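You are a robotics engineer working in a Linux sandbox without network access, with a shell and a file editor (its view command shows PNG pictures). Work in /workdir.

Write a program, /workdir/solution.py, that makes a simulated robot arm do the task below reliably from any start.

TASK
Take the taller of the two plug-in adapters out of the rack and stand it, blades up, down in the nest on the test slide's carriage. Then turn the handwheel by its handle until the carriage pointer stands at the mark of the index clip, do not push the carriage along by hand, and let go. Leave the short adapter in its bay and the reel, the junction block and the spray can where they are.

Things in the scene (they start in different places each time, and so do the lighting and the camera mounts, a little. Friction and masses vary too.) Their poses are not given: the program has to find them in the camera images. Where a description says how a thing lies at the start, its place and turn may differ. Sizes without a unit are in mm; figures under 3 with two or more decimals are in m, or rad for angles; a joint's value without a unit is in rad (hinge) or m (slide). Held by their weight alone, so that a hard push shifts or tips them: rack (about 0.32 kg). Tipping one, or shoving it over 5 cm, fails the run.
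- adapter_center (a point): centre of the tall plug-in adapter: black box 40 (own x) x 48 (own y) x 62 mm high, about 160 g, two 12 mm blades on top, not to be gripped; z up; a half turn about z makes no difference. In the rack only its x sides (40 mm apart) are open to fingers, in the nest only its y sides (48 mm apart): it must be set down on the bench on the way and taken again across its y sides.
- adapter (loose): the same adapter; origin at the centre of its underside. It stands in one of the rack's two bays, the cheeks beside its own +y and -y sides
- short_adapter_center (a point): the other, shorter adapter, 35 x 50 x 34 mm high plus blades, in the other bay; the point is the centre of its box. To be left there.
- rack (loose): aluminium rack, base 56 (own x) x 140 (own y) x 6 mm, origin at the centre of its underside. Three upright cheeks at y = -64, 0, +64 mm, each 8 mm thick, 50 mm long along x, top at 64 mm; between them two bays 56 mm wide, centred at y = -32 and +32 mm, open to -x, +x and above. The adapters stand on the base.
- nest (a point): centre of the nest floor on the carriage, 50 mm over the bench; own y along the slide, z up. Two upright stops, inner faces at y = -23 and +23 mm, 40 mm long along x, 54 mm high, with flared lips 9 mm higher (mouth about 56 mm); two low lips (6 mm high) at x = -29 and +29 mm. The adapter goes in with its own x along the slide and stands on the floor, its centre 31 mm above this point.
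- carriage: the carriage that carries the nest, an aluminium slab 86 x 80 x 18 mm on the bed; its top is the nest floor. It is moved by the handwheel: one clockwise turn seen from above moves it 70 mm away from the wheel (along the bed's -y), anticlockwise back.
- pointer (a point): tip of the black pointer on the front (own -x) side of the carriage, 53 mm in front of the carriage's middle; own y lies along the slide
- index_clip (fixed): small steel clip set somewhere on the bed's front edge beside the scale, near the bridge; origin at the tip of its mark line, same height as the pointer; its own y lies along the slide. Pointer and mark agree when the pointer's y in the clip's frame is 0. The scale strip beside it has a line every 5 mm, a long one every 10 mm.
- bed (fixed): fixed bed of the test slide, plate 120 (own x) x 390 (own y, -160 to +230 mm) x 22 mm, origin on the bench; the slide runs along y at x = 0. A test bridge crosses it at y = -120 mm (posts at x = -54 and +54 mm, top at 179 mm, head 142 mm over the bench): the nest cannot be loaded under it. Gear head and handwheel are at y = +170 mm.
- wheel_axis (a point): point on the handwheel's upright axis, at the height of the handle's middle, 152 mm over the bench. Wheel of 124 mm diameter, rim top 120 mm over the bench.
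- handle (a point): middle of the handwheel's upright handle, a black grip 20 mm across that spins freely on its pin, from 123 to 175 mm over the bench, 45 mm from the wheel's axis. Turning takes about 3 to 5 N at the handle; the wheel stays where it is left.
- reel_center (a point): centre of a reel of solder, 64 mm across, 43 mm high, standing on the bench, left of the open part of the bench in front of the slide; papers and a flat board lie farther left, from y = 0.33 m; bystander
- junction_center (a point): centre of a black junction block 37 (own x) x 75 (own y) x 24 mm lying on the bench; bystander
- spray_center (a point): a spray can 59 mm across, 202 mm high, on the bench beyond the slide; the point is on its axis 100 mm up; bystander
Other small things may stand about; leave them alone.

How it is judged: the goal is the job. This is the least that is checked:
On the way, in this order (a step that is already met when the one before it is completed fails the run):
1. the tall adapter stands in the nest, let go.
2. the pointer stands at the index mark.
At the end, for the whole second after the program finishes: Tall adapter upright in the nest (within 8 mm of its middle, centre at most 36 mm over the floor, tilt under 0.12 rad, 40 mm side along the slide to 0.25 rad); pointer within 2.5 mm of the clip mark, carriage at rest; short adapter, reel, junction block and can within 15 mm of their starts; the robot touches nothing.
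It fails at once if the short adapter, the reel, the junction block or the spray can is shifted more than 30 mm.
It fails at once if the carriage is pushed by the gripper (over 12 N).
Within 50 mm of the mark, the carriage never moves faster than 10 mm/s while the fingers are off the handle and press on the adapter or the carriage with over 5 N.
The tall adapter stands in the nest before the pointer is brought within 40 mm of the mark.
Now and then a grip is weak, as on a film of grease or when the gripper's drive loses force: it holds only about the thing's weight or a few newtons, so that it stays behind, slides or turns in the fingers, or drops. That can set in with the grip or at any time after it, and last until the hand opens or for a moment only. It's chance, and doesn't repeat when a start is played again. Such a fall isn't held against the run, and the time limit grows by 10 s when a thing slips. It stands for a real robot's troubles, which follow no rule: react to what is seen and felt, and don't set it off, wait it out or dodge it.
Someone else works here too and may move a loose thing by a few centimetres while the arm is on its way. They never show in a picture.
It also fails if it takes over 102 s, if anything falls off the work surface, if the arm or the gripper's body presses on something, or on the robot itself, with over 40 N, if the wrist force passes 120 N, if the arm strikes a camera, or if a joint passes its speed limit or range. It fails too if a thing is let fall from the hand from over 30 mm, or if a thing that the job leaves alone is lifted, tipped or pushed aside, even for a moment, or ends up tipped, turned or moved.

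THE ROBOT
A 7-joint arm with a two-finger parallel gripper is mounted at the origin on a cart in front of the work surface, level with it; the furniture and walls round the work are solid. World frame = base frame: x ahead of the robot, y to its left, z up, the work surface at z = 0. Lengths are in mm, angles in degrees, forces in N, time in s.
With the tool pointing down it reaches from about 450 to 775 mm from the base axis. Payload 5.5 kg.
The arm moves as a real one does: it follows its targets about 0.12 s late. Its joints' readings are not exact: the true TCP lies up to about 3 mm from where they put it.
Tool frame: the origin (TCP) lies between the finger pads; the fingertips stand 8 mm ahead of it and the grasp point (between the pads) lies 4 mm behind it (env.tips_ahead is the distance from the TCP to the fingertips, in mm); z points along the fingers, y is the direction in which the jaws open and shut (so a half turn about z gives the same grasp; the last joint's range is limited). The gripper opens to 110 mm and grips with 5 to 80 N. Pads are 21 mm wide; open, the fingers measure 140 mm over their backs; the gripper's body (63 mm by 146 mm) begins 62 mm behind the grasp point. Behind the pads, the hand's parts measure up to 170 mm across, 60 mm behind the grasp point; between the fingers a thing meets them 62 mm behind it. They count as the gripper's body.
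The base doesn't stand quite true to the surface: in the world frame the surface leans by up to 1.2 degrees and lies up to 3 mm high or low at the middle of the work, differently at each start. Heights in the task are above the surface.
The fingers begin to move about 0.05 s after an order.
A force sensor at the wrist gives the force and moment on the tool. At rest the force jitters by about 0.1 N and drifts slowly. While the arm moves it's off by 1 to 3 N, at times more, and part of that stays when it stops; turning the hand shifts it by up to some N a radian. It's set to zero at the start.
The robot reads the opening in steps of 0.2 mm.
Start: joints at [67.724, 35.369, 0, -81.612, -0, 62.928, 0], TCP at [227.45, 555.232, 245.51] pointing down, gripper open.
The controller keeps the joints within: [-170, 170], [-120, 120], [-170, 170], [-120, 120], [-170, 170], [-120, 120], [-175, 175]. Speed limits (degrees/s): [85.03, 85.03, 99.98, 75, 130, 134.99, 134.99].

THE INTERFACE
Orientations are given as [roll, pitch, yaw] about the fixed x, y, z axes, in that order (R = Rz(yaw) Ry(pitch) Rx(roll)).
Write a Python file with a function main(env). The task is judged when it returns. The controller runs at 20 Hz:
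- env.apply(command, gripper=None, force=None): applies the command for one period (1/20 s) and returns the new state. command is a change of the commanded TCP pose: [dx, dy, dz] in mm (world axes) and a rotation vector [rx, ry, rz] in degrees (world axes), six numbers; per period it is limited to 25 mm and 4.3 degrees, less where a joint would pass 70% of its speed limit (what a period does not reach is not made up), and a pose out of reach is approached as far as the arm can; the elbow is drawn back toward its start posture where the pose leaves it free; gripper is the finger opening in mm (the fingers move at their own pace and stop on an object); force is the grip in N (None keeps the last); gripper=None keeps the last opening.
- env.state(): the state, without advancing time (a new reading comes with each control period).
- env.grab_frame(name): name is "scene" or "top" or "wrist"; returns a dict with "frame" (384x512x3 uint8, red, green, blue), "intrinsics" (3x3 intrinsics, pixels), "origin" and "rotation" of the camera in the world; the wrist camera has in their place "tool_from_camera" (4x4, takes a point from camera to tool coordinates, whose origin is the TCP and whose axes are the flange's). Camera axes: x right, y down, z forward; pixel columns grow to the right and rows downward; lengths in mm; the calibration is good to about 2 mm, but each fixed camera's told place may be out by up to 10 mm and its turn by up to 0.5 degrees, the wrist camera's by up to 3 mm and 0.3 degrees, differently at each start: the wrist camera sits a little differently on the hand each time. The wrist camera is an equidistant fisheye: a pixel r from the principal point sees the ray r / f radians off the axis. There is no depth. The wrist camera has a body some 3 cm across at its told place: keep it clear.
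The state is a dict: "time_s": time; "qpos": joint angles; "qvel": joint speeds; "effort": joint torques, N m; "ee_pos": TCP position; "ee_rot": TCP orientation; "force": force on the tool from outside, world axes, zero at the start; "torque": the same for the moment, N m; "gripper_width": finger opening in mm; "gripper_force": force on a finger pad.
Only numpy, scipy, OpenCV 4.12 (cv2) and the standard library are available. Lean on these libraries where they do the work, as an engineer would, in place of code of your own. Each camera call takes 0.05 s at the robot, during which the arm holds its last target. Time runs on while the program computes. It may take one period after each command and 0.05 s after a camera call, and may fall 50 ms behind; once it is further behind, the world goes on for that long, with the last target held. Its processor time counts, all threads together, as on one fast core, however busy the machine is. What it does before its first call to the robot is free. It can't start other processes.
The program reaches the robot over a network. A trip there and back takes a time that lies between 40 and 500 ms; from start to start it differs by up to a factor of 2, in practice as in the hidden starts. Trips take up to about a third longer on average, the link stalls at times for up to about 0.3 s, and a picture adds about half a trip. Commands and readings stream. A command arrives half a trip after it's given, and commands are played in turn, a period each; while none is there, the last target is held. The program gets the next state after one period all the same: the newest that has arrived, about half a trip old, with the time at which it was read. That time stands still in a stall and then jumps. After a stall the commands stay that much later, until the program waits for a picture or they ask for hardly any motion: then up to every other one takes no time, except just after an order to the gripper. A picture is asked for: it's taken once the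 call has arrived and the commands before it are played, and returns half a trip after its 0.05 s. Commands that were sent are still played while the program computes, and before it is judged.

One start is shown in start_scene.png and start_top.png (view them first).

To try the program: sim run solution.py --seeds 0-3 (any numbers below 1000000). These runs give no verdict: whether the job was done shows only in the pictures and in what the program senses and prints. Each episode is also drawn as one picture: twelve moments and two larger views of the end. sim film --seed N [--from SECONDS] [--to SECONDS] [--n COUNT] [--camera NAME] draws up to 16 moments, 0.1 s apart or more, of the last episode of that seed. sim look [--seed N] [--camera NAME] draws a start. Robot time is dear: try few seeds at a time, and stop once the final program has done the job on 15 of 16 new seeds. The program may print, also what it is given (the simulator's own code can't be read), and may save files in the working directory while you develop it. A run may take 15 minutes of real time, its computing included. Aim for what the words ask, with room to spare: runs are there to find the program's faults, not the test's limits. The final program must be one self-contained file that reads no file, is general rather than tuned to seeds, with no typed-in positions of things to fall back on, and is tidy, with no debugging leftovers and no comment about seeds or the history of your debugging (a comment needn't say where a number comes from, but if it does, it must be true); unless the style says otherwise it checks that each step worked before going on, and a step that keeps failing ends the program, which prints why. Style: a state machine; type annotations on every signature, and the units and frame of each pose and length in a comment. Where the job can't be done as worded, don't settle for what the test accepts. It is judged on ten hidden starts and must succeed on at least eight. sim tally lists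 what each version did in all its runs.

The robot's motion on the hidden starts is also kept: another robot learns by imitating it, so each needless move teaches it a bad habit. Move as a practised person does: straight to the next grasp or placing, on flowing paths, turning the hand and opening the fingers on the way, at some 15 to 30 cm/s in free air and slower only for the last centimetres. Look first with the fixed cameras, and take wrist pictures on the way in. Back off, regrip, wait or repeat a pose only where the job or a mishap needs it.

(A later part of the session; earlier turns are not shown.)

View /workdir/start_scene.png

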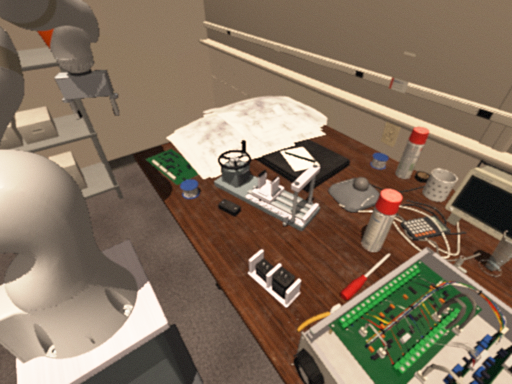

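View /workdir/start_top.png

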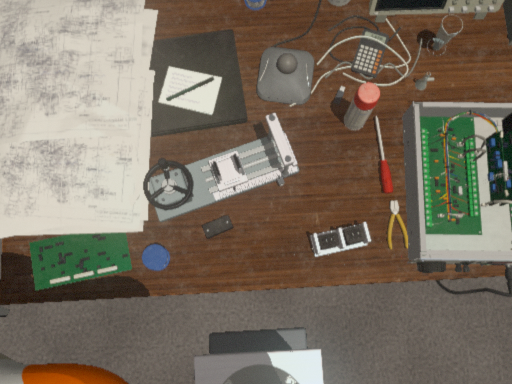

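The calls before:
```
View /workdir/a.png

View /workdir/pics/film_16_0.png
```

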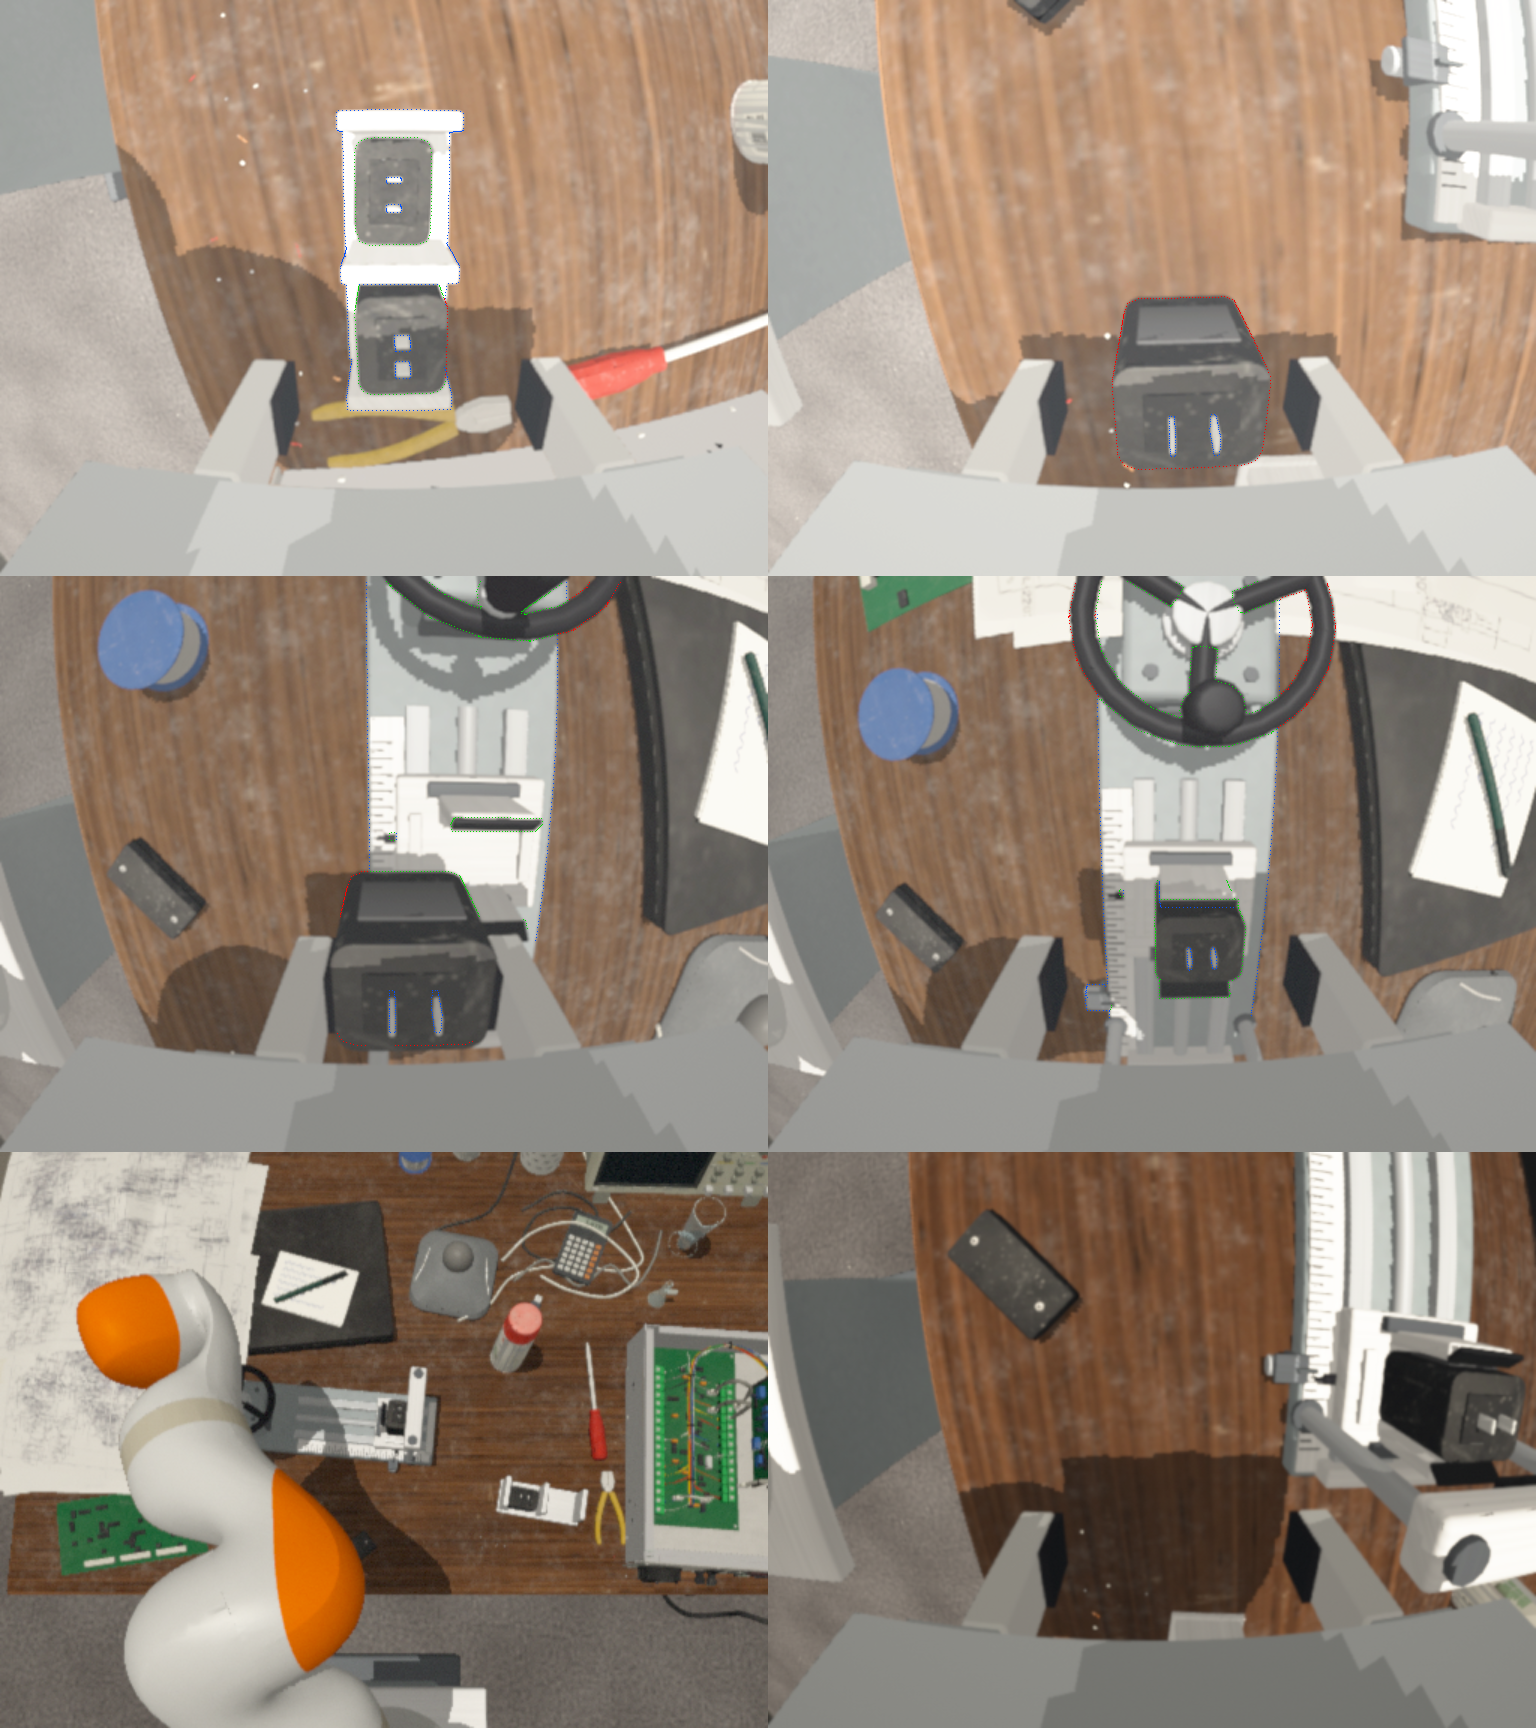

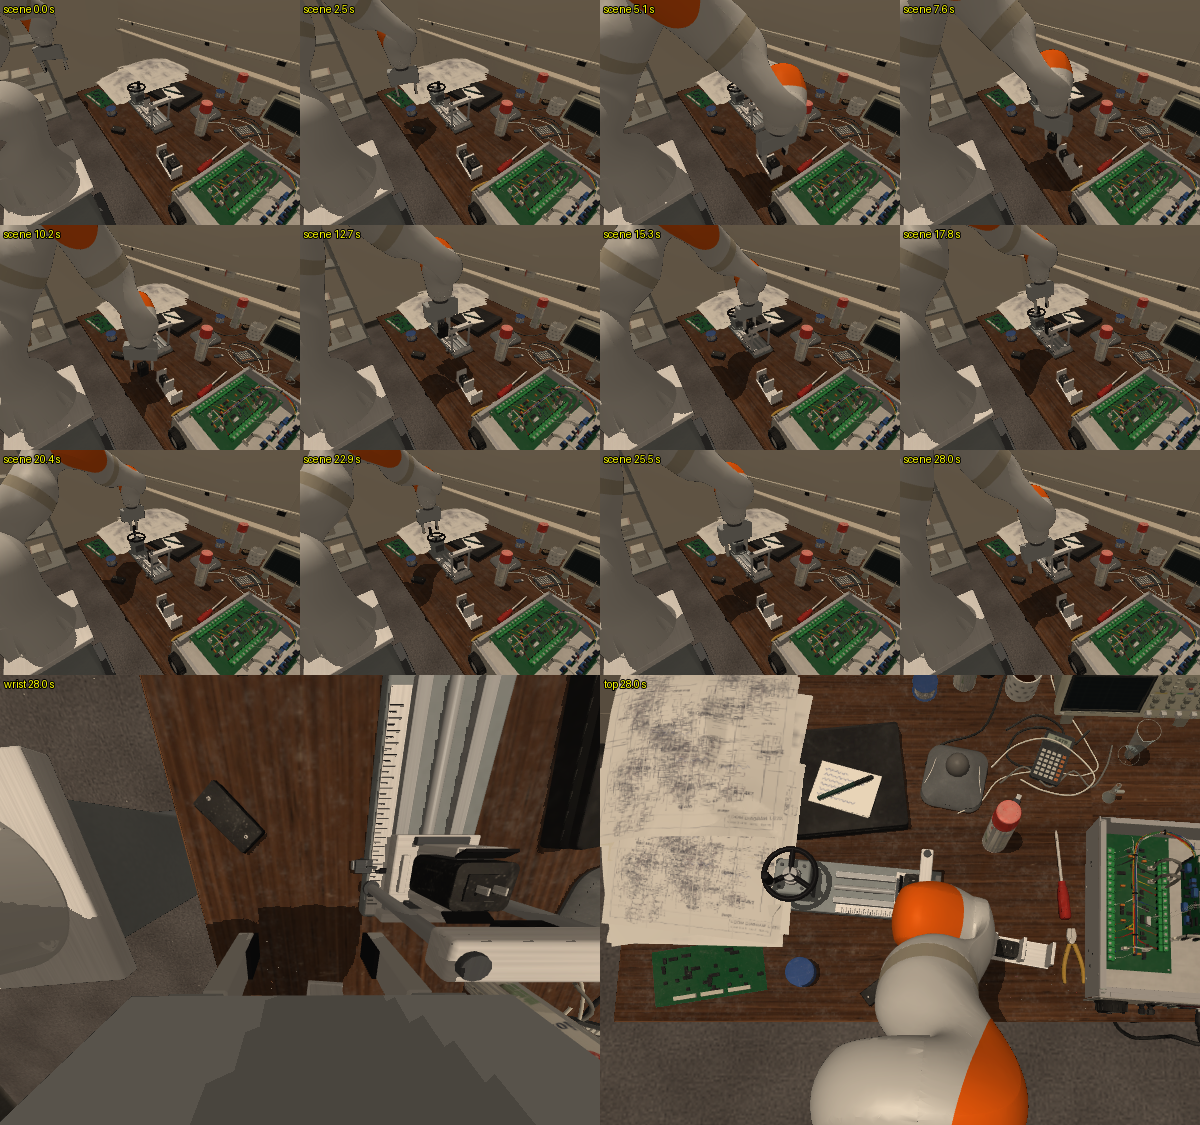

